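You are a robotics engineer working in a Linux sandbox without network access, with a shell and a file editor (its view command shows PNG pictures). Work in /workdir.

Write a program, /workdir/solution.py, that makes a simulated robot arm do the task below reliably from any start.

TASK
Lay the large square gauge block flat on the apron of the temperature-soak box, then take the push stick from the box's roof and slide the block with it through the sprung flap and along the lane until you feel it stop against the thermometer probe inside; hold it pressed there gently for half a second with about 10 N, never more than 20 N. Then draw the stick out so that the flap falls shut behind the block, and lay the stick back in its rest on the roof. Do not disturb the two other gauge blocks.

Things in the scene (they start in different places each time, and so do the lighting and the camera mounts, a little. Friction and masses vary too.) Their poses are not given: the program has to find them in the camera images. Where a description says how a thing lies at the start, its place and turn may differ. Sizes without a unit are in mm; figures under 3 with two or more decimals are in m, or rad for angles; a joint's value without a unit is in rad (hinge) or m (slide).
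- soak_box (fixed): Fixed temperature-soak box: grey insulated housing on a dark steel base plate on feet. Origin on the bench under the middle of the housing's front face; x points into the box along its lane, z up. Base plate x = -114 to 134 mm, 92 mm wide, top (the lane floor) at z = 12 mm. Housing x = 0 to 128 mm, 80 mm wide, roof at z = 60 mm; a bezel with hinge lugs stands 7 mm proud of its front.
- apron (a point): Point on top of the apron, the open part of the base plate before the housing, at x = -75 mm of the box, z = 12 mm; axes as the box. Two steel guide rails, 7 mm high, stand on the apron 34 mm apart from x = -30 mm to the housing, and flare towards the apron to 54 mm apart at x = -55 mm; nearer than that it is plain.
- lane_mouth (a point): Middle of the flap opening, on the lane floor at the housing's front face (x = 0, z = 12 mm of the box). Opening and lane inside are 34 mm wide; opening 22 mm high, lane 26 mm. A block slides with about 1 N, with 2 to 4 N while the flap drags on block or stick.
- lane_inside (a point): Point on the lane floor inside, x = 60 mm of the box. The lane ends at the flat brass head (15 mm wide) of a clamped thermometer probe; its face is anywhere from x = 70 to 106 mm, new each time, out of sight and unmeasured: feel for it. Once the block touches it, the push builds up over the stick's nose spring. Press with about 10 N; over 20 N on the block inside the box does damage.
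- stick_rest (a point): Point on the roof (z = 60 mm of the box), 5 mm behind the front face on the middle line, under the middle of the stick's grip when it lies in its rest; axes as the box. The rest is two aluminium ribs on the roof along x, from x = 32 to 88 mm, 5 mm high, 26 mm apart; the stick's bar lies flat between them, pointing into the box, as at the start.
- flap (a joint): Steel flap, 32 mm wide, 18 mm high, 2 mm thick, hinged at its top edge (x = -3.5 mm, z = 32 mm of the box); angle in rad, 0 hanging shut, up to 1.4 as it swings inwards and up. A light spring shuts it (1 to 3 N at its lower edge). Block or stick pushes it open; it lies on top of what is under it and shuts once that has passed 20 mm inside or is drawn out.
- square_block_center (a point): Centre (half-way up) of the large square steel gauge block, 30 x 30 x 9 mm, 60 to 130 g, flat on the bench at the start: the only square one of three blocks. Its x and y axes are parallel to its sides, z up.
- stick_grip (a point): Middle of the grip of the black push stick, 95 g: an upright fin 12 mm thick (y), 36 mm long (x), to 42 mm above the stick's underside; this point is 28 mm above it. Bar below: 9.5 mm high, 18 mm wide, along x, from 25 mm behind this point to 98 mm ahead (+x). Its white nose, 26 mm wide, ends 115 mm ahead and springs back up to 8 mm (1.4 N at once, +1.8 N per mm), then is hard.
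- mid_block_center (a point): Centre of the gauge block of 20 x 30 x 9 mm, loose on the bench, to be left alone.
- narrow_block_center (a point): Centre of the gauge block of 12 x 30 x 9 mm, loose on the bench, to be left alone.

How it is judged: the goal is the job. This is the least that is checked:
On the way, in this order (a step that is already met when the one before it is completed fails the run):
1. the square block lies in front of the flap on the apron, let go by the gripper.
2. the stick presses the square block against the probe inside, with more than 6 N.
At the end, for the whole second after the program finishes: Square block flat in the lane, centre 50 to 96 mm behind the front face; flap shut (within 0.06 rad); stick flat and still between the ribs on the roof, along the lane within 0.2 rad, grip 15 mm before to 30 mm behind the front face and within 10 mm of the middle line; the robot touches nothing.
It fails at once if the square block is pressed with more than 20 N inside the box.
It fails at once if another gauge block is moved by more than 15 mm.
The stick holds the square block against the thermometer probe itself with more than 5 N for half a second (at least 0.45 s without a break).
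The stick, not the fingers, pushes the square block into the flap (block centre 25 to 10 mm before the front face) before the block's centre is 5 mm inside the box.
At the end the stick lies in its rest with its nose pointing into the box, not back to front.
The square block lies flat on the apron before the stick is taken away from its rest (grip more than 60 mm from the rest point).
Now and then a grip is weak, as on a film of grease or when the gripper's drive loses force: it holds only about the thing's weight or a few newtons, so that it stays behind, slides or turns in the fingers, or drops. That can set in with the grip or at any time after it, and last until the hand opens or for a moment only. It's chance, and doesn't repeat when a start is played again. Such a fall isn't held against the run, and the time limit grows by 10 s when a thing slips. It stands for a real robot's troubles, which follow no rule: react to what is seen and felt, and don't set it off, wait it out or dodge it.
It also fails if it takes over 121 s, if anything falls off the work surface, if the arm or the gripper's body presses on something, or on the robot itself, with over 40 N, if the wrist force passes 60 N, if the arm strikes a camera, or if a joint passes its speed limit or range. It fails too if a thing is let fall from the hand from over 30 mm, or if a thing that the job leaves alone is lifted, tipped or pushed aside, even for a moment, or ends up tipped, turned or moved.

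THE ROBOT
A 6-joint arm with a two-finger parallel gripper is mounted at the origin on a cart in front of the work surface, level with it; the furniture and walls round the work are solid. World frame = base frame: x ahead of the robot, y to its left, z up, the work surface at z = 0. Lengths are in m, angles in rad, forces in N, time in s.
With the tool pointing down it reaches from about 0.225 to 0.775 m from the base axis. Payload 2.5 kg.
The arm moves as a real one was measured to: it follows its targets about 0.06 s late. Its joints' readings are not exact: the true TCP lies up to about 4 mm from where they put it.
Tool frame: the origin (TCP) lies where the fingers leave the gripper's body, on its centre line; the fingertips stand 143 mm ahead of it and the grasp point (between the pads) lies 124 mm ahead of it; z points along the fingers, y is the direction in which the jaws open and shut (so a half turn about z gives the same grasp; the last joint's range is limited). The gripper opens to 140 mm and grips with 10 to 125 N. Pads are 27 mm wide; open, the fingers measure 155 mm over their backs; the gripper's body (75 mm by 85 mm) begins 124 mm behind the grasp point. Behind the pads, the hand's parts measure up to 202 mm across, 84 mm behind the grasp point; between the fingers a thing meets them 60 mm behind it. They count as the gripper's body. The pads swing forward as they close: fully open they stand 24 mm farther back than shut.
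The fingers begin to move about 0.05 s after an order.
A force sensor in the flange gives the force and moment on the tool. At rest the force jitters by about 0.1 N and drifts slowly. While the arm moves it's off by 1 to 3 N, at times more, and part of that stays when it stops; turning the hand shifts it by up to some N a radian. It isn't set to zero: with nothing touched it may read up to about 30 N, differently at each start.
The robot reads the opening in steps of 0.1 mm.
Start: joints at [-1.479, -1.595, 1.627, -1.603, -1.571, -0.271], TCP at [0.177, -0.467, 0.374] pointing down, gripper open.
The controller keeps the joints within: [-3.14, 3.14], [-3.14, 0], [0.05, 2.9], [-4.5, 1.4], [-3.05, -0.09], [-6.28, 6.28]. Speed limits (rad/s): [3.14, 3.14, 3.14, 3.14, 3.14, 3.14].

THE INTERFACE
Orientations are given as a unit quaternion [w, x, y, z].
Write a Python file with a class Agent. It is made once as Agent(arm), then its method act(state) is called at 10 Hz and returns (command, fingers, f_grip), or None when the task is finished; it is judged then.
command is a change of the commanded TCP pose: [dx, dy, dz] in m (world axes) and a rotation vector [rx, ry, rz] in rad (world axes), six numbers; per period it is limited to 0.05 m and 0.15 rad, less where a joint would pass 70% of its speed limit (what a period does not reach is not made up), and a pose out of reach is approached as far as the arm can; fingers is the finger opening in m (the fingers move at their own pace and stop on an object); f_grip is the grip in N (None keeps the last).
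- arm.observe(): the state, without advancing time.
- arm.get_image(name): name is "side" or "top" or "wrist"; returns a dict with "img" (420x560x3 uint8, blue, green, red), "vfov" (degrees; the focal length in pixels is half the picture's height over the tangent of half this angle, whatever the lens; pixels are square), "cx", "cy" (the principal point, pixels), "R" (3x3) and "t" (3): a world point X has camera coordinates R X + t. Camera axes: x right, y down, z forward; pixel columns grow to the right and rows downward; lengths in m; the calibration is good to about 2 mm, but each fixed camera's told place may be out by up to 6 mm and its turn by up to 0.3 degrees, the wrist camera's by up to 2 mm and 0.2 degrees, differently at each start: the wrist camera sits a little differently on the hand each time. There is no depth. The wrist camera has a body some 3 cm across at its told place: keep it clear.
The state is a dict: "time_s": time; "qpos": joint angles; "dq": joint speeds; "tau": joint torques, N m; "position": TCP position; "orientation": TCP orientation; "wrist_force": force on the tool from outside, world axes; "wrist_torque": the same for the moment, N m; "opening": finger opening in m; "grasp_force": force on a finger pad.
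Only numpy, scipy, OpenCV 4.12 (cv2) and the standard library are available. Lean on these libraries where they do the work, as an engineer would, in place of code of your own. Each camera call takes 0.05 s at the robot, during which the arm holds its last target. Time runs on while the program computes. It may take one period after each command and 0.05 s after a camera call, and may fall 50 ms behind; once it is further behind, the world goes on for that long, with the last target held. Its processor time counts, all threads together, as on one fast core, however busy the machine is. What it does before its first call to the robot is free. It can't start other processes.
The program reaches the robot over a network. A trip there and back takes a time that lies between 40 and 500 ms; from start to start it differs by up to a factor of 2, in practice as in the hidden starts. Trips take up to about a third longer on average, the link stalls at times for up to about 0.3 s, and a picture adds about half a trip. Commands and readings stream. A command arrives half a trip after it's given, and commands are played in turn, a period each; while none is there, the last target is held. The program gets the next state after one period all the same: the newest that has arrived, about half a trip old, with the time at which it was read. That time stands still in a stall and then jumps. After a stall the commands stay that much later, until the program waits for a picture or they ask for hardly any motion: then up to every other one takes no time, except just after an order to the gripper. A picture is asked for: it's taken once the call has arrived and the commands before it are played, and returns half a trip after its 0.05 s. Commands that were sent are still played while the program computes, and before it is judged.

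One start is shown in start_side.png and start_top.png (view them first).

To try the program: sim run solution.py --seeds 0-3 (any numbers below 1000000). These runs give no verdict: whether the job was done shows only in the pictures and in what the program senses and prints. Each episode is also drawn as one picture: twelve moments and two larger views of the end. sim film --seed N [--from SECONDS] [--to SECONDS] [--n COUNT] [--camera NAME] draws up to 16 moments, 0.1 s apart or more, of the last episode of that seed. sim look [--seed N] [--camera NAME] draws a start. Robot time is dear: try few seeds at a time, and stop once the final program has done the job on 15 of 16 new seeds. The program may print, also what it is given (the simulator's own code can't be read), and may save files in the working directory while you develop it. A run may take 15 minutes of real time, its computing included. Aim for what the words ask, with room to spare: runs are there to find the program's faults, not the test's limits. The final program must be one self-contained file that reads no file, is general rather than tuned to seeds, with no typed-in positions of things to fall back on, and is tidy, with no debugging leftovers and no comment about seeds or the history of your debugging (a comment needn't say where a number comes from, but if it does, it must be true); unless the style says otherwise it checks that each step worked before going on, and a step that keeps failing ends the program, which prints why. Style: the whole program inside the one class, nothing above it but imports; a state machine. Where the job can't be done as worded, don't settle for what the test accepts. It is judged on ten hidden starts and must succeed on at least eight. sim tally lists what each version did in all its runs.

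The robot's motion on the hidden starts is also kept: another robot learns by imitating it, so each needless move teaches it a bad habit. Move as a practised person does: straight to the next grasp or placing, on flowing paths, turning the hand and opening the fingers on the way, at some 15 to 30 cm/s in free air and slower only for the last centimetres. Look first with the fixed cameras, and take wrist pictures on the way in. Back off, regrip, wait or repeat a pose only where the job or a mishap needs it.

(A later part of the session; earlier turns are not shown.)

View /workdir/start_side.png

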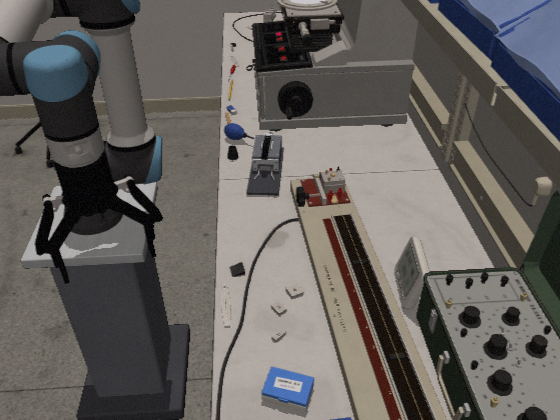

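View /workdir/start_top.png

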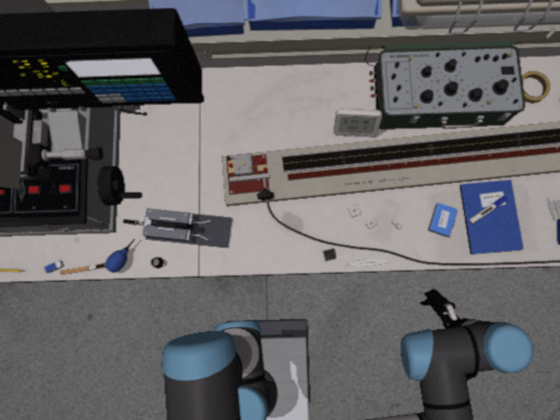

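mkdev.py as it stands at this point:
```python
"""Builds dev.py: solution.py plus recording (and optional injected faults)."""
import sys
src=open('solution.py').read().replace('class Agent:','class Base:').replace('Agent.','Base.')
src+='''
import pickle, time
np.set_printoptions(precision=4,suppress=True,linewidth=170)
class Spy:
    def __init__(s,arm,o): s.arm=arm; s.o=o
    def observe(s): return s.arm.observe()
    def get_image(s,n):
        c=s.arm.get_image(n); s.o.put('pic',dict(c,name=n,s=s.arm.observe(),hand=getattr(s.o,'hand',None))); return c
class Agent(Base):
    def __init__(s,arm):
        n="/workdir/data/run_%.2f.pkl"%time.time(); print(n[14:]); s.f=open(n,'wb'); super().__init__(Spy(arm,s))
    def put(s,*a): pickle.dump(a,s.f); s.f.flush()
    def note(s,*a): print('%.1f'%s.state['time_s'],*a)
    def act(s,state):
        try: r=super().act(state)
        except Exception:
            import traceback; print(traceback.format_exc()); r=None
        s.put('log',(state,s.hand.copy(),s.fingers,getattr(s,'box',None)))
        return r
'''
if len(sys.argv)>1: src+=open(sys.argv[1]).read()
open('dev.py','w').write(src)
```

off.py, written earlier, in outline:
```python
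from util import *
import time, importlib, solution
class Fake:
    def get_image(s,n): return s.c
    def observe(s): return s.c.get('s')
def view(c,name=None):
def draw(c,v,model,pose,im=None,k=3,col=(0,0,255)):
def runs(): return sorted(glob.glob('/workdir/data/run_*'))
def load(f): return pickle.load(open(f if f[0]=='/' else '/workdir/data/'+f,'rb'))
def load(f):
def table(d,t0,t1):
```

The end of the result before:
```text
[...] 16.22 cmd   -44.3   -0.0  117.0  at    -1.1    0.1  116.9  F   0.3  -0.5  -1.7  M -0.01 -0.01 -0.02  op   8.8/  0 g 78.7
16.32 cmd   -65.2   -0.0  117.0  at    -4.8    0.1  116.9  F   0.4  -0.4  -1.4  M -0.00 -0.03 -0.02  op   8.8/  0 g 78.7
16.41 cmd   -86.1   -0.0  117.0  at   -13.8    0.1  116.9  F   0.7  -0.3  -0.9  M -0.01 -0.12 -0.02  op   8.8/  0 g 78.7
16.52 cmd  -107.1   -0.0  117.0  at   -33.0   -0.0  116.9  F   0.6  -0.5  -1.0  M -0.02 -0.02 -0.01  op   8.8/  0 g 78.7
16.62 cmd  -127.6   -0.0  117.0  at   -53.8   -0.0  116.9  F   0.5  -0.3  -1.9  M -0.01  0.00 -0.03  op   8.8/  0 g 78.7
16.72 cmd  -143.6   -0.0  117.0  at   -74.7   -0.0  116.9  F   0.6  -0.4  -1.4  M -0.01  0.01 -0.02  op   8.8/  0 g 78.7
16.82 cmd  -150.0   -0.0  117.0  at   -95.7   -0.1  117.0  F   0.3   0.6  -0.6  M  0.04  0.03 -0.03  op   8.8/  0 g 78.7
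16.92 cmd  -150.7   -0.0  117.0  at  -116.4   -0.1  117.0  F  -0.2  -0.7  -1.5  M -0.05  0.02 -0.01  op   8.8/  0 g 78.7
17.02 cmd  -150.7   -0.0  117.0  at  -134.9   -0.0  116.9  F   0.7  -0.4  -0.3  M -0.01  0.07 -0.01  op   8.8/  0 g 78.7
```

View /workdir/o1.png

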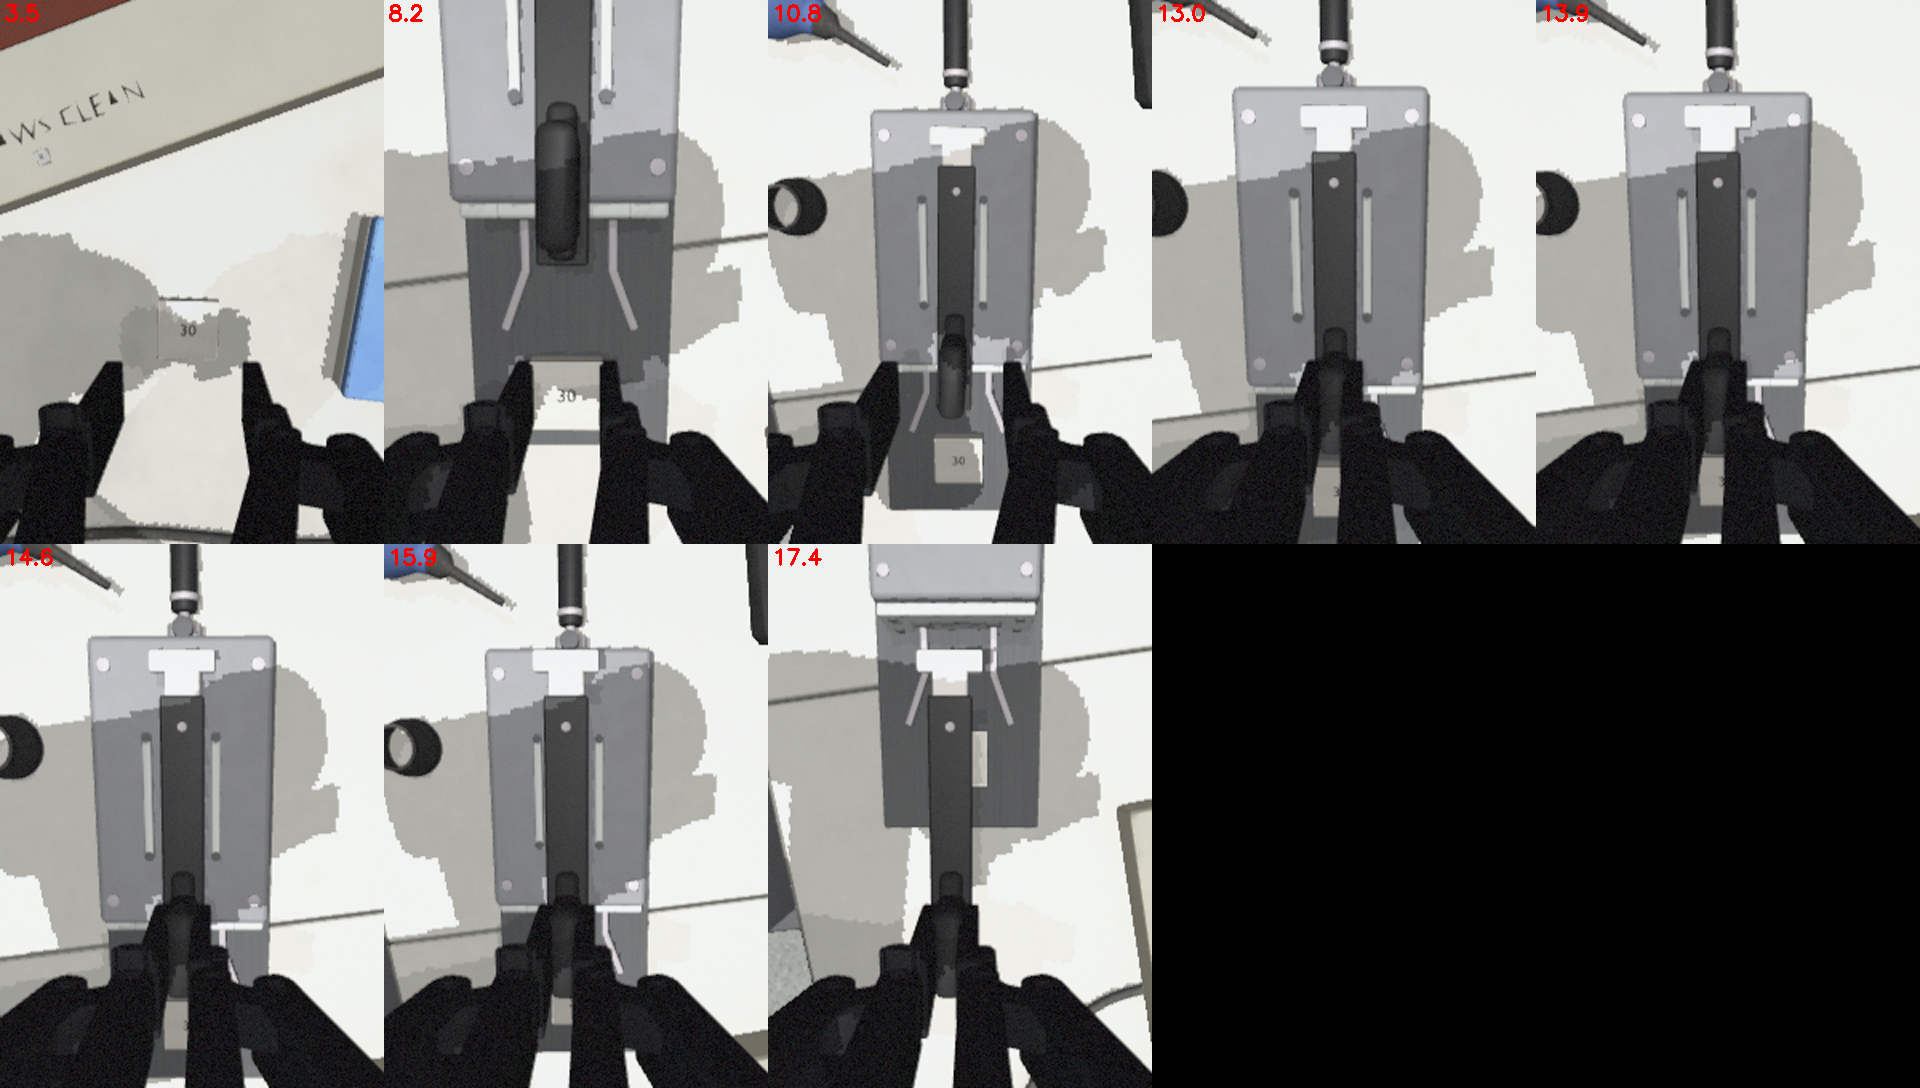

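```bash
cd /workdir; python3 mkdev.py; sim run dev.py --seeds 5; python3 -c "
from off import *
d=load(runs()[-1]); table(d,11.9,30); sheet(d)"
```

View /workdir/o1.png

```text
seed 5: stopped at 121.01 s: out of time (121.01 s, 0.97 s of it while the program computed)
  peaks (forces smoothed over 0.04 s; joint_speed as a share of its limit): {'wrist_N': 9.91, 'joint_speed': 0.21}
  printed:
    run_1799221993.13.pkl
    0.0 survey
    0.8 [0.46   0.175  0.     1.4312 0.     0.    ] [array([ 0.49  , -0.4639,  0.    ,  2.8798,  0.    ,  0.    ]), array([0.5495, 0.163 , 0.    , 3.0107, 0.    , 0.    ]), array([ 0.477 , -0.3272,  0.    ,  2.8798,  0.    ,  0.    ]), array([0.6777, 0.1924, 0.    , 3.0107, 0.    , 0.    ]), array([ 0.3716, -0.207 ,  0.    ,  2.0944,  0.    ,  0.    ])]
    0.8 pick_block
    3.5 [ 0.4962 -0.4663  0.      1.2915  0.      0.    ] [0.8606 0.6937 0.7054]
    5.0 place_block
    8.2 [0.4615 0.1795 0.0017 1.4336 0.     0.    ] 0.9104477611940298
    9.4 pick_stick
    10.8 [0.4616 0.1825 0.0063 1.4291 0.     0.    ] 0.8414634146341463 [-0.0007 -0.0003  0.06   -0.0153  0.      0.    ] 0.9705882352941176
    12.3 bring_stick
    13.2 [ 0.0007 -0.0005 -0.015  -0.0018  0.0077  0.    ] 1.0
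    15.2 [ 0.0007 -0.0002 -0.015  -0.0023  0.0119 -0.    ] 1.0
    15.2 push
seed 5 drawn, picture: /workdir/pics/film_18_5.png
1 run
11.98 cmd    -0.7   -0.0   75.0  at    -0.7    0.1   75.0  F   0.0   0.0   0.0  M  0.00  0.00  0.00  op  44.0/  0 g  0.0
12.09 cmd    -0.7   -0.0   75.0  at    -0.7    0.0   75.0  F   0.1  -0.2  -0.0  M -0.01 -0.01 -0.00  op  36.1/  0 g  0.0
12.19 cmd    -0.7   -0.0   75.0  at    -0.7    0.0   75.0  F   0.1  -0.5   2.9  M -0.65 -0.08 -0.15  op  11.4/  0 g 10.6
12.29 cmd    -0.7   -0.0   75.2  at    -0.6   -0.3   75.3  F   0.2  -0.2   3.5  M -0.12 -0.02 -0.00  op   8.8/  0 g 79.1
12.38 cmd    -0.7   -0.0   76.9  at    -0.6   -0.3   75.3  F   0.1  -0.4   3.7  M -0.12 -0.02 -0.01  op   8.8/  0 g 79.1
12.49 cmd    -0.7   -0.0   81.0  at    -0.6   -0.3   75.3  F   0.2  -0.4   3.6  M -0.12 -0.02 -0.00  op   8.8/  0 g 79.1
12.59 cmd    -0.7   -0.0   85.1  at    -0.6   -0.2   75.3  F   0.2  -0.8   2.0  M -0.18 -0.04 -0.01  op   8.8/  0 g 79.0
12.69 cmd    -0.7   -0.0   86.8  at    -0.8    0.1   75.8  F   0.0  -0.2  -1.1  M -0.01  0.04  0.01  op   8.8/  0 g 78.7
12.78 cmd    -0.7   -0.0   87.0  at    -0.8    0.2   77.9  F  -0.2  -0.0  -0.8  M  0.02  0.04 -0.01  op   8.8/  0 g 78.7
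12.88 cmd    -1.5   -0.0   87.0  at    -0.7    0.1   82.1  F  -0.1   0.1  -1.2  M -0.03  0.03  0.00  op   8.8/  0 g 78.7
13.34 cmd    -9.1   -0.0   87.0  at    -0.7    0.1   86.9  F  -0.3  -0.3  -1.2  M -0.04  0.03  0.01  op   8.8/  0 g 78.7
13.44 cmd   -28.4   -0.0   87.0  at    -0.7    0.1   86.9  F  -0.4  -0.3  -1.3  M -0.04  0.04  0.01  op   8.8/  0 g 78.7
13.54 cmd   -54.1   -0.0   87.0  at    -1.2    0.1   86.9  F  -0.1  -0.1  -1.4  M -0.04  0.03  0.01  op   8.8/  0 g 78.7
13.64 cmd   -80.5   -0.0   87.0  at    -5.5    0.1   86.9  F   0.5  -0.1  -1.1  M -0.03 -0.00  0.01  op   8.8/  0 g 78.7
13.74 cmd  -106.8   -0.0   87.0  at   -17.8    0.0   86.9  F  -0.1  -1.1  -0.9  M -0.05 -0.08  0.01  op   8.8/  0 g 78.7
13.83 cmd  -132.1   -0.0   85.8  at   -36.0   -0.0   86.9  F   0.8  -0.3  -0.6  M -0.05 -0.14  0.00  op   8.8/  0 g 78.7
13.94 cmd  -154.1   -0.0   80.9  at   -63.9   -0.1   86.9  F  -0.1  -0.5  -1.1  M -0.03  0.05  0.00  op   8.8/  0 g 78.7
14.04 cmd  -173.0    0.0   72.6  at   -90.3   -0.1   86.9  F   0.4  -0.3  -2.2  M -0.04  0.04 -0.01  op   8.8/  0 g 78.7
14.12 cmd  -191.0    0.0   63.3  at  -112.0   -0.1   86.7  F   0.6   1.2  -0.3  M -0.02  0.05  0.00  op   8.8/  0 g 78.7
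14.23 cmd  -206.7    0.0   54.2  at  -138.4   -0.3   84.4  F   0.4  -1.1  -0.3  M -0.04  0.09 -0.01  op   8.8/  0 g 78.7
14.33 cmd  -215.2    0.0   45.6  at  -159.5   -0.2   78.6  F  -0.2  -0.4  -0.2  M -0.02  0.09 -0.00  op   8.8/  0 g 78.7
14.44 cmd  -217.0    0.0   37.5  at  -179.7   -0.1   69.2  F   0.1  -0.8  -0.8  M -0.02  0.05 -0.00  op   8.8/  0 g 78.7
14.54 cmd  -217.0    0.0   31.6  at  -196.8   -0.0   59.9  F  -0.5   0.1  -0.0  M -0.01  0.06 -0.01  op   8.8/  0 g 78.7
14.63 cmd  -217.0    0.0   29.2  at  -209.1    0.0   51.7  F  -0.8  -0.7  -0.5  M -0.02  0.17  0.01  op   8.8/  0 g 78.7
14.74 cmd  -217.0    0.0   29.0  at  -216.0    0.1   42.5  F   0.1  -0.1  -0.7  M -0.01  0.13 -0.00  op   8.8/  0 g 78.7
14.83 cmd  -216.9    0.0   29.0  at  -217.0    0.1   35.7  F  -0.5   0.0  -0.1  M  0.02  0.08 -0.01  op   8.8/  0 g 78.7
15.26 cmd  -215.7    0.0   29.0  at  -217.0    0.1   29.0  F  -0.2   0.4  -0.6  M  0.03  0.06 -0.00  op   8.8/  0 g 78.7
15.38 cmd  -212.7    0.0   29.0  at  -217.0    0.1   28.9  F  -0.3   0.5  -0.5  M  0.02  0.06 -0.00  op   8.8/  0 g 78.7
15.49 cmd  -208.8    0.0   29.0  at  -217.0    0.1   28.9  F  -0.1   0.3  -0.5  M  0.03  0.07 -0.01  op   8.8/  0 g 78.7
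15.58 cmd  -204.7    0.0   29.0  at  -216.3    0.1   28.9  F  -0.2   0.2  -0.8  M  0.00  0.05 -0.00  op   8.8/  0 g 78.7
15.68 cmd  -200.2   -0.0   29.0  at  -214.6    0.1   28.9  F  -0.9  -0.1  -0.8  M -0.00  0.09  0.01  op   8.8/  0 g 78.7
15.79 cmd  -194.8    0.0   29.0  at  -210.7    0.1   28.9  F  -0.1  -0.1  -1.1  M -0.02  0.05  0.01  op   8.8/  0 g 78.7
15.88 cmd  -188.9    0.0   29.0  at  -207.0    0.1   29.0  F  -0.3   0.1  -0.8  M  0.00  0.13  0.00  op   8.8/  0 g 78.7
15.99 cmd  -182.8    0.0   29.0  at  -202.7    0.1   28.9  F  -0.9   0.1  -0.9  M -0.02  0.15  0.01  op   8.8/  0 g 78.7
16.09 cmd  -176.7    0.0   29.0  at  -197.8    0.1   28.9  F  -0.4  -0.2  -0.4  M -0.01  0.14  0.01  op   8.8/  0 g 78.7
16.18 cmd  -170.6   -0.0   29.0  at  -192.7    0.1   28.9  F  -0.8  -0.3  -1.3  M -0.04  0.14  0.03  op   8.8/  0 g 78.7
16.29 cmd  -164.5   -0.0   29.0  at  -186.1    0.1   28.9  F  -0.3  -0.7  -1.0  M -0.03  0.12  0.01  op   8.8/  0 g 78.7
16.39 cmd  -158.5   -0.0   29.0  at  -180.1    0.1   29.0  F  -0.6  -0.5  -1.0  M -0.03  0.13  0.02  op   8.8/  0 g 78.7
16.49 cmd  -152.4   -0.0   29.0  at  -174.0    0.1   28.9  F  -0.4  -0.4  -0.7  M -0.04  0.13  0.04  op   8.8/  0 g 78.7
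16.59 cmd  -146.3   -0.0   29.0  at  -167.9    0.1   29.0  F   0.2  -0.4  -1.5  M -0.03  0.10 -0.00  op   8.8/  0 g 78.7
16.68 cmd  -140.2    0.0   29.0  at  -162.3    0.0   29.0  F  -0.5  -0.3  -0.5  M -0.02  0.12  0.01  op   8.8/  0 g 78.7
16.79 cmd  -134.1    0.0   29.0  at  -155.7    0.1   28.9  F  -0.9   0.4   0.1  M  0.00  0.16  0.02  op   8.8/  0 g 78.7
16.87 cmd  -128.0   -0.0   29.0  at  -151.4    0.1   28.9  F  -2.7   0.5  -0.4  M  0.03  0.75  0.02  op   8.8/  0 g 78.7
16.99 cmd  -122.0    0.0   29.0  at  -143.9   -0.0   29.0  F  -2.2  -0.6   0.0  M -0.02  0.81  0.02  op   8.8/  0 g 78.7
17.09 cmd  -115.9   -0.0   29.0  at  -137.7    0.0   29.0  F   0.1  -0.3  -0.2  M -0.01  0.02  0.01  op   8.8/  0 g 78.7
17.19 cmd  -109.8   -0.0   29.0  at  -131.5    0.0   29.0  F  -0.8  -0.6  -1.2  M -0.02  0.33  0.00  op   8.8/  0 g 78.7
17.29 cmd  -103.7   -0.0   29.0  at  -125.4    0.0   29.0  F  -1.1  -0.3  -0.3  M -0.01  0.34  0.00  op   8.8/  0 g 78.7
17.38 cmd   -97.6   -0.0   29.0  at  -119.8    0.1   28.9  F  -1.0   0.1  -0.3  M -0.02  0.36  0.01  op   8.8/  0 g 78.7
17.49 cmd   -91.6   -0.0   29.0  at  -113.3    0.0   29.0  F  -1.2   0.2  -0.7  M -0.02  0.35  0.01  op   8.8/  0 g 78.7
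17.59 cmd   -86.6    0.0   29.0  at  -107.3    0.1   28.9  F  -1.0   0.3  -3.2  M -0.03  0.41  0.01  op   8.8/  0 g 78.5
17.68 cmd   -83.3   -0.0   29.0  at  -101.6    0.2   28.8  F  -1.0   0.4  -3.7  M -0.04  0.45  0.01  op   8.8/  0 g 78.5
17.79 cmd   -81.1   -0.0   29.0  at   -95.1    0.2   28.8  F  -0.5   0.0  -3.4  M -0.05  0.47  0.02  op   8.8/  0 g 78.5
17.89 cmd   -79.1    0.0   29.0  at   -89.6    0.2   28.8  F  -1.4  -0.5  -3.9  M -0.06  0.45  0.03  op   8.8/  0 g 78.5
17.99 cmd   -77.6   -0.0   29.0  at   -85.2    0.2   28.8  F  -0.5  -0.9  -3.5  M -0.07  0.42  0.02  op   8.8/  0 g 78.5
18.09 cmd   -77.1   -0.0   29.0  at   -82.4    0.3   28.8  F  -1.3  -0.7  -3.1  M -0.04  0.47  0.04  op   8.8/  0 g 78.5
18.18 cmd   -77.0    0.0   29.0  at   -80.5    0.3   28.8  F  -1.0  -0.0  -2.8  M  0.00  0.46  0.02  op   8.8/  0 g 78.5
18.29 cmd   -75.8   -0.0   29.0  at   -78.6    0.3   28.8  F  -0.9   0.3  -2.9  M -0.00  0.44  0.02  op   8.8/  0 g 78.5
18.39 cmd   -74.6    0.0   29.0  at   -77.6    0.2   28.8  F  -1.9   0.2  -2.6  M  0.02  0.81  0.02  op   8.8/  0 g 78.5
18.49 cmd   -73.4   -0.0   29.0  at   -77.4    0.2   28.8  F  -2.2   0.2  -2.6  M  0.04  0.95  0.04  op   8.8/  0 g 78.5
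18.59 cmd   -72.7   -0.0   29.0  at   -76.9    0.2   28.8  F  -3.0  -0.1  -2.7  M  0.05  1.24  0.05  op   8.8/  0 g 78.5
18.69 cmd   -72.5    0.0   29.0  at   -75.9    0.2   28.8  F  -4.7   0.3  -2.2  M  0.07  1.79  0.06  op   8.8/  0 g 78.5
18.79 cmd   -72.5   -0.0   29.0  at   -74.8    0.2   28.8  F  -6.6  -0.2  -1.8  M  0.08  2.35  0.08  op   8.8/  0 g 78.5
18.88 cmd   -72.5   -0.0   29.0  at   -74.2    0.2   28.8  F  -8.0   0.3  -1.5  M  0.09  2.73  0.09  op   8.8/  0 g 78.6
18.98 cmd   -72.4   -0.0   29.0  at   -73.8    0.1   28.8  F  -8.5   0.1  -1.1  M  0.13  2.95  0.10  op   8.8/  0 g 78.6
19.08 cmd   -72.5   -0.0   29.0  at   -73.6    0.1   28.8  F  -9.0   0.4  -1.3  M  0.15  3.01  0.10  op   8.8/  0 g 78.6
19.18 cmd   -72.3    0.0   29.0  at   -73.6    0.1   28.8  F  -8.4   0.6  -1.1  M  0.15  2.98  0.11  op   8.8/  0 g 78.6
19.28 cmd   -72.3    0.0   29.0  at   -73.6    0.1   28.8  F  -8.6   0.4  -1.2  M  0.15  3.05  0.10  op   8.8/  0 g 78.6
19.39 cmd   -72.3    0.0   29.0  at   -73.6    0.1   28.8  F  -8.7   0.4  -1.2  M  0.14  2.98  0.11  op   8.8/  0 g 78.6
19.49 cmd   -72.4    0.0   29.0  at   -73.5    0.1   28.8  F  -9.0   0.6  -1.1  M  0.14  3.08  0.11  op   8.8/  0 g 78.6
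19.59 cmd   -72.3    0.0   29.0  at   -73.4    0.1   28.8  F  -9.0   0.2  -0.8  M  0.15  3.12  0.12  op   8.8/  0 g 78.6
19.69 cmd   -72.4    0.0   29.0  at   -73.5    0.1   28.8  F  -9.1   0.4  -0.9  M  0.15  3.08  0.11  op   8.8/  0 g 78.6
19.79 cmd   -72.4    0.0   29.0  at   -73.5    0.1   28.8  F  -8.8   0.2  -0.9  M  0.11  3.02  0.10  op   8.8/  0 g 78.6
19.89 cmd   -72.4    0.0   29.0  at   -73.5    0.1   28.8  F  -8.9   0.1  -1.2  M  0.10  3.07  0.10  op   8.8/  0 g 78.6
19.99 cmd   -72.4   -0.0   29.0  at   -73.5    0.1   28.8  F  -9.0   0.0  -1.0  M  0.09  3.01  0.09  op   8.8/  0 g 78.6
20.09 cmd   -72.4    0.0   29.0  at   -73.5    0.1   28.8  F  -9.1   0.1  -1.2  M  0.09  3.04  0.10  op   8.8/  0 g 78.6
20.19 cmd   -72.4   -0.0   29.0  at   -73.5    0.1   28.8  F  -8.8   0.2  -1.0  M  0.11  3.05  0.11  op   8.8/  0 g 78.6
20.29 cmd   -72.3    0.0   29.0  at   -73.5    0.1   28.8  F  -8.7   0.3  -1.3  M  0.09  3.00  0.10  op   8.8/  0 g 78.6
20.39 cmd   -72.3    0.0   29.0  at   -73.5    0.1   28.8  F  -8.7   0.0  -1.0  M  0.08  2.96  0.10  op   8.8/  0 g 78.6
20.48 cmd   -72.3   -0.0   29.0  at   -73.5    0.1   28.8  F  -8.8   0.1  -1.1  M  0.08  3.01  0.09  op   8.8/  0 g 78.6
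20.58 cmd   -72.3    0.0   29.0  at   -73.5    0.1   28.8  F  -8.9   0.2  -1.2  M  0.11  3.07  0.11  op   8.8/  0 g 78.6
20.68 cmd   -72.3   -0.0   29.0  at   -73.4    0.1   28.8  F  -8.9   0.2  -1.0  M  0.15  3.11  0.12  op   8.8/  0 g 78.6
20.77 cmd   -72.4   -0.0   29.0  at   -73.5    0.1   28.8  F  -9.2   0.1  -0.8  M  0.15  3.12  0.13  op   8.8/  0 g 78.6
20.89 cmd   -72.4   -0.0   29.0  at   -73.5    0.1   28.8  F  -9.1   0.3  -1.0  M  0.15  3.11  0.12  op   8.8/  0 g 78.6
20.98 cmd   -72.4    0.0   29.0  at   -73.4    0.1   28.8  F  -9.1   0.4  -1.0  M  0.14  3.10  0.12  op   8.8/  0 g 78.6
21.07 cmd   -72.5   -0.0   29.0  at   -73.5    0.1   28.8  F  -9.1   0.1  -1.3  M  0.11  3.03  0.11  op   8.8/  0 g 78.6
21.19 cmd   -72.3    0.0   29.0  at   -73.5    0.1   28.8  F  -8.6  -0.1  -1.2  M  0.07  2.97  0.10  op   8.8/  0 g 78.6
21.28 cmd   -72.3    0.0   29.0  at   -73.5    0.1   28.8  F  -8.8  -0.1  -1.0  M  0.07  3.01  0.10  op   8.8/  0 g 78.6
21.39 cmd   -72.3    0.0   29.0  at   -73.6    0.1   28.8  F  -8.6  -0.3  -1.1  M  0.06  2.96  0.09  op   8.8/  0 g 78.6
21.49 cmd   -72.4   -0.0   29.0  at   -73.5    0.1   28.8  F  -9.1   0.2  -0.9  M  0.09  3.06  0.10  op   8.8/  0 g 78.6
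21.59 cmd   -72.4   -0.0   29.0  at   -73.5    0.1   28.8  F  -9.1  -0.0  -1.2  M  0.12  3.05  0.11  op   8.8/  0 g 78.6
21.68 cmd   -72.3   -0.0   29.0  at   -73.5    0.1   28.8  F  -8.8   0.1  -0.9  M  0.13  3.07  0.11  op   8.8/  0 g 78.6
21.79 cmd   -72.4    0.0   29.0  at   -73.5    0.1   28.8  F  -8.9  -0.2  -1.2  M  0.11  3.01  0.11  op   8.8/  0 g 78.6
21.88 cmd   -72.3    0.0   29.0  at   -73.5    0.1   28.8  F  -8.6  -0.0  -1.3  M  0.07  2.98  0.10  op   8.8/  0 g 78.6
21.99 cmd   -72.4   -0.0   29.0  at   -73.5    0.1   28.8  F  -9.0   0.2  -0.7  M  0.09  3.08  0.11  op   8.8/  0 g 78.6
22.09 cmd   -72.2    0.0   29.0  at   -73.5    0.1   28.8  F  -8.7  -0.3  -1.4  M  0.12  3.03  0.11  op   8.8/  0 g 78.6
22.18 cmd   -72.3   -0.0   29.0  at   -73.4    0.1   28.8  F  -9.0  -0.1  -1.0  M  0.13  3.09  0.12  op   8.8/  0 g 78.6
22.28 cmd   -72.3   -0.0   29.0  at   -73.5    0.1   28.8  F  -8.7  -0.1  -1.1  M  0.12  3.06  0.11  op   8.8/  0 g 78.6
22.39 cmd   -72.4   -0.0   29.0  at   -73.5    0.1   28.8  F  -9.1  -0.1  -0.9  M  0.11  3.13  0.12  op   8.8/  0 g 78.6
22.49 cmd   -72.3    0.0   29.0  at   -73.5    0.1   28.8  F  -8.8   0.1  -0.8  M  0.12  3.06  0.11  op   8.8/  0 g 78.6
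22.59 cmd   -72.4   -0.0   29.0  at   -73.4    0.1   28.8  F  -9.2   0.2  -0.8  M  0.12  3.13  0.12  op   8.8/  0 g 78.6
22.69 cmd   -72.3   -0.0   29.0  at   -73.5    0.1   28.8  F  -8.9   0.1  -1.1  M  0.10  3.03  0.11  op   8.8/  0 g 78.6
22.79 cmd   -72.4    0.0   29.0  at   -73.5    0.1   28.8  F  -9.1  -0.0  -1.1  M  0.11  3.10  0.10  op   8.8/  0 g 78.6
22.89 cmd   -72.2   -0.0   29.0  at   -73.5    0.1   28.8  F  -8.5  -0.2  -1.0  M  0.10  3.03  0.11  op   8.8/  0 g 78.6
22.98 cmd   -72.3    0.0   29.0  at   -73.5    0.1   28.8  F  -8.8   0.2  -1.0  M  0.09  3.03  0.11  op   8.8/  0 g 78.6
23.09 cmd   -72.3    0.0   29.0  at   -73.5    0.1   28.8  F  -8.7   0.1  -1.0  M  0.08  3.01  0.10  op   8.8/  0 g 78.6
23.19 cmd   -72.3   -0.0   29.0  at   -73.4    0.1   28.8  F  -8.9   0.1  -0.9  M  0.11  3.13  0.11  op   8.8/  0 g 78.6
23.29 cmd   -72.3   -0.0   29.0  at   -73.4    0.1   28.8  F  -8.9   0.0  -0.8  M  0.13  3.09  0.10  op   8.8/  0 g 78.6
23.38 cmd   -72.2    0.0   29.0  at   -73.4    0.1   28.8  F  -8.8   0.2  -0.9  M  0.12  3.07  0.11  op   8.8/  0 g 78.6
23.49 cmd   -72.4    0.0   29.0  at   -73.4    0.1   28.8  F  -9.3   0.1  -1.1  M  0.12  3.11  0.12  op   8.8/  0 g 78.6
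23.59 cmd   -72.4    0.0   29.0  at   -73.4    0.1   28.8  F  -9.0   0.2  -0.9  M  0.12  3.10  0.11  op   8.8/  0 g 78.6
23.68 cmd   -72.4   -0.0   29.0  at   -73.4    0.1   28.8  F  -9.2   0.1  -1.0  M  0.13  3.12  0.11  op   8.8/  0 g 78.6
23.79 cmd   -72.4   -0.0   29.0  at   -73.5    0.1   28.8  F  -8.8  -0.0  -1.0  M  0.09  3.00  0.10  op   8.8/  0 g 78.6
23.89 cmd   -72.3   -0.0   29.0  at   -73.5    0.1   28.8  F  -8.7   0.1  -1.0  M  0.05  2.97  0.09  op   8.8/  0 g 78.6
23.99 cmd   -72.2   -0.0   29.0  at   -73.5    0.1   28.8  F  -8.6  -0.4  -1.3  M  0.04  2.92  0.09  op   8.8/  0 g 78.6
24.07 cmd   -72.3    0.0   29.0  at   -73.5    0.1   28.8  F  -8.7  -0.1  -1.4  M  0.05  2.94  0.09  op   8.8/  0 g 78.6
24.19 cmd   -72.3   -0.0   29.0  at   -73.4    0.2   28.8  F  -9.0  -0.1  -1.3  M  0.09  3.04  0.11  op   8.8/  0 g 78.6
24.28 cmd   -72.3    0.0   29.0  at   -73.4    0.1   28.8  F  -9.0   0.1  -1.0  M  0.13  3.12  0.12  op   8.8/  0 g 78.6
24.38 cmd   -72.4   -0.0   29.0  at   -73.4    0.1   28.8  F  -9.3   0.4  -1.2  M  0.14  3.13  0.12  op   8.8/  0 g 78.6
24.49 cmd   -72.4    0.0   29.0  at   -73.4    0.1   28.8  F  -9.1   0.3  -0.9  M  0.12  3.07  0.11  op   8.8/  0 g 78.6
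24.57 cmd   -72.5    0.0   29.0  at   -73.5    0.1   28.8  F  -9.2  -0.0  -1.3  M  0.10  3.08  0.11  op   8.8/  0 g 78.6
24.68 cmd   -72.3    0.0   29.0  at   -73.5    0.1   28.8  F  -8.8  -0.1  -1.4  M  0.06  2.99  0.10  op   8.8/  0 g 78.6
24.78 cmd   -72.3   -0.0   29.0  at   -73.5    0.1   28.8  F  -8.6   0.1  -1.5  M  0.04  2.91  0.09  op   8.8/  0 g 78.6
24.88 cmd   -72.3    0.0   29.0  at   -73.5    0.1   28.8  F  -8.7  -0.4  -1.3  M  0.03  2.90  0.09  op   8.8/  0 g 78.6
24.99 cmd   -72.3    0.0   29.0  at   -73.5    0.1   28.8  F  -8.9  -0.2  -1.3  M  0.05  2.97  0.09  op   8.8/  0 g 78.6
25.09 cmd   -72.4   -0.0   29.0  at   -73.4    0.1   28.8  F  -9.2  -0.1  -1.2  M  0.10  3.06  0.11  op   8.8/  0 g 78.6
25.19 cmd   -72.4    0.0   29.0  at   -73.4    0.2   28.8  F  -9.2   0.2  -0.8  M  0.13  3.11  0.11  op   8.8/  0 g 78.6
25.29 cmd   -72.4   -0.0   29.0  at   -73.5    0.1   28.8  F  -9.1   0.4  -1.3  M  0.11  3.05  0.11  op   8.8/  0 g 78.6
25.39 cmd   -72.3   -0.0   29.0  at   -73.5    0.1   28.8  F  -8.6   0.2  -1.3  M  0.07  3.00  0.10  op   8.8/  0 g 78.6
25.48 cmd   -72.2    0.0   29.0  at   -73.5    0.1   28.8  F  -8.6  -0.2  -1.3  M  0.05  2.96  0.09  op   8.8/  0 g 78.6
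25.59 cmd   -72.3   -0.0   29.0  at   -73.5    0.1   28.8  F  -8.9   0.1  -1.3  M  0.04  2.95  0.09  op   8.8/  0 g 78.6
25.68 cmd   -72.4    0.0   29.0  at   -73.4    0.1   28.8  F  -9.0  -0.0  -1.1  M  0.07  3.05  0.11  op   8.8/  0 g 78.6
25.77 cmd   -72.5   -0.0   29.0  at   -73.4    0.1   28.8  F  -9.4   0.0  -0.7  M  0.13  3.15  0.12  op   8.8/  0 g 78.6
25.89 cmd   -72.5    0.0   29.0  at   -73.4    0.1   28.8  F  -9.2   0.2  -1.1  M  0.12  3.09  0.12  op   8.8/  0 g 78.6
25.98 cmd   -72.5    0.0   29.0  at   -73.5    0.1   28.8  F  -9.1  -0.1  -1.0  M  0.09  3.04  0.10  op   8.8/  0 g 78.6
26.07 cmd   -72.2    0.0   29.0  at   -73.5    0.1   28.8  F  -8.4   0.2  -1.2  M  0.05  2.94  0.09  op   8.8/  0 g 78.6
26.18 cmd   -72.1   -0.0   29.0  at   -73.5    0.1   28.8  F  -8.3  -0.3  -1.6  M  0.01  2.83  0.08  op   8.8/  0 g 78.6
26.28 cmd   -72.2   -0.0   29.0  at   -73.5    0.1   28.8  F  -8.6  -0.3  -1.6  M  0.02  2.86  0.09  op   8.8/  0 g 78.6
26.39 cmd   -72.3    0.0   29.0  at   -73.4    0.1   28.8  F  -9.1  -0.1  -1.1  M  0.08  3.05  0.10  op   8.8/  0 g 78.6
26.47 cmd   -72.4   -0.0   29.0  at   -73.3    0.1   28.8  F  -9.4   0.1  -1.0  M  0.14  3.19  0.12  op   8.8/  0 g 78.6
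26.59 cmd   -72.4    0.0   29.0  at   -73.3    0.1   28.8  F  -9.2   0.1  -1.1  M  0.13  3.13  0.11  op   8.8/  0 g 78.6
26.69 cmd   -72.3    0.0   29.0  at   -73.4    0.1   28.8  F  -8.9  -0.1  -1.5  M  0.08  3.03  0.11  op   8.8/  0 g 78.6
26.79 cmd   -72.0    0.0   29.0  at   -73.5    0.1   28.8  F  -8.2   0.1  -1.2  M  0.02  2.86  0.08  op   8.8/  0 g 78.6
26.88 cmd   -72.0   -0.0   29.0  at   -73.5    0.1   28.8  F  -8.4   0.0  -1.5  M  0.01  2.88  0.08  op   8.8/  0 g 78.6
26.99 cmd   -72.0   -0.0   29.0  at   -73.4    0.1   28.8  F  -8.5  -0.1  -1.4  M  0.05  2.95  0.09  op   8.8/  0 g 78.6
27.09 cmd   -72.3    0.0   29.0  at   -73.3    0.1   28.8  F  -9.2   0.0  -1.1  M  0.14  3.19  0.11  op   8.8/  0 g 78.6
27.18 cmd   -72.3   -0.0   29.0  at   -73.2    0.1   28.8  F  -9.3   0.2  -1.2  M  0.10  3.20  0.11  op   8.8/  0 g 78.6
27.27 cmd   -72.2   -0.0   29.0  at   -73.2    0.1   28.8  F  -9.1   0.1  -1.3  M  0.11  3.19  0.11  op   8.8/  0 g 78.6
27.39 cmd   -72.1   -0.0   29.0  at   -73.3    0.1   28.8  F  -8.7   0.1  -1.4  M  0.06  3.05  0.10  op   8.8/  0 g 78.6
27.48 cmd   -72.1   -0.0   29.0  at   -73.4    0.1   28.8  F  -8.5  -0.3  -1.7  M -0.01  2.90  0.07  op   8.8/  0 g 78.6
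27.59 cmd   -72.0    0.0   29.0  at   -73.4    0.1   28.8  F  -8.4  -0.3  -1.8  M -0.01  2.95  0.07  op   8.8/  0 g 78.6
27.68 cmd   -72.0    0.0   29.0  at   -73.3    0.1   28.8  F  -8.6  -0.2  -1.6  M  0.04  3.00  0.08  op   8.8/  0 g 78.6
27.78 cmd   -72.2    0.0   29.0  at   -73.3    0.1   28.8  F  -9.1   0.0  -1.6  M  0.09  3.12  0.09  op   8.8/  0 g 78.6
27.89 cmd   -72.2    0.0   29.0  at   -73.2    0.1   28.8  F  -9.1   0.2  -1.2  M  0.12  3.26  0.11  op   8.8/  0 g 78.6
27.99 cmd   -72.4    0.0   29.0  at   -73.2    0.1   28.8  F  -9.7   0.1  -1.4  M  0.13  3.27  0.11  op   8.8/  0 g 78.6
28.08 cmd   -72.3   -0.0   29.0  at   -73.3    0.1   28.8  F  -9.1   0.1  -1.5  M  0.10  3.14  0.10  op   8.8/  0 g 78.6
28.19 cmd   -72.0    0.0   29.0  at   -73.3    0.1   28.8  F  -8.4   0.0  -1.6  M  0.02  2.99  0.08  op   8.8/  0 g 78.6
28.29 cmd   -72.0   -0.0   29.0  at   -73.4    0.1   28.8  F  -8.4  -0.3  -2.1  M -0.02  2.88  0.06  op   8.8/  0 g 78.6
28.39 cmd   -71.9    0.0   29.0  at   -73.4    0.1   28.8  F  -8.0  -0.4  -2.1  M -0.02  2.94  0.07  op   8.8/  0 g 78.6
28.48 cmd   -72.0   -0.0   29.0  at   -73.3    0.1   28.8  F  -8.8   0.1  -1.6  M  0.07  3.12  0.08  op   8.8/  0 g 78.6
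28.58 cmd   -72.3   -0.0   29.0  at   -73.2    0.1   28.8  F  -9.4   0.1  -1.2  M  0.12  3.26  0.11  op   8.8/  0 g 78.6
28.68 cmd   -72.3    0.0   29.0  at   -73.2    0.1   28.8  F  -9.5   0.5  -1.0  M  0.14  3.27  0.11  op   8.8/  0 g 78.6
28.78 cmd   -72.2   -0.0   29.0  at   -73.2    0.1   28.8  F  -9.1   0.1  -1.2  M  0.11  3.18  0.10  op   8.8/  0 g 78.6
28.88 cmd   -72.0   -0.0   29.0  at   -73.3    0.1   28.8  F  -8.4  -0.3  -1.8  M  0.02  2.94  0.07  op   8.8/  0 g 78.6
28.99 cmd   -71.9   -0.0   29.0  at   -73.4    0.1   28.8  F  -8.2   0.0  -2.0  M -0.01  2.89  0.05  op   8.8/  0 g 78.6
29.08 cmd   -71.9   -0.0   29.0  at   -73.4    0.1   28.8  F  -8.4  -0.0  -1.9  M  0.01  2.96  0.06  op   8.8/  0 g 78.6
29.19 cmd   -72.2    0.0   29.0  at   -73.3    0.1   28.8  F  -9.3   0.5  -1.2  M  0.11  3.20  0.09  op   8.8/  0 g 78.6
29.28 cmd   -72.3    0.0   29.0  at   -73.2    0.1   28.8  F  -9.5   0.4  -1.2  M  0.13  3.28  0.10  op   8.8/  0 g 78.6
29.39 cmd   -72.2    0.0   29.0  at   -73.1    0.1   28.8  F  -9.3   0.6  -1.3  M  0.14  3.25  0.11  op   8.8/  0 g 78.6
29.49 cmd   -72.1   -0.0   29.0  at   -73.2    0.1   28.8  F  -8.8   0.2  -1.4  M  0.06  3.04  0.08  op   8.8/  0 g 78.6
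29.59 cmd   -71.9   -0.0   29.0  at   -73.3    0.1   28.8  F  -8.4  -0.0  -1.5  M  0.00  2.90  0.06  op   8.8/  0 g 78.6
29.69 cmd   -72.0    0.0   29.0  at   -73.3    0.1   28.8  F  -8.5   0.3  -1.9  M  0.00  2.93  0.06  op   8.8/  0 g 78.6
29.79 cmd   -72.0   -0.0   29.0  at   -73.3    0.1   28.8  F  -8.6   0.3  -1.5  M  0.07  3.05  0.08  op   8.8/  0 g 78.6
29.88 cmd   -72.2   -0.0   29.0  at   -73.2    0.1   28.8  F  -9.4   0.5  -1.2  M  0.13  3.22  0.09  op   8.8/  0 g 78.6
29.99 cmd   -72.3   -0.0   29.0  at   -73.2    0.1   28.8  F  -9.4   0.5  -0.9  M  0.15  3.28  0.10  op   8.8/  0 g 78.6
```

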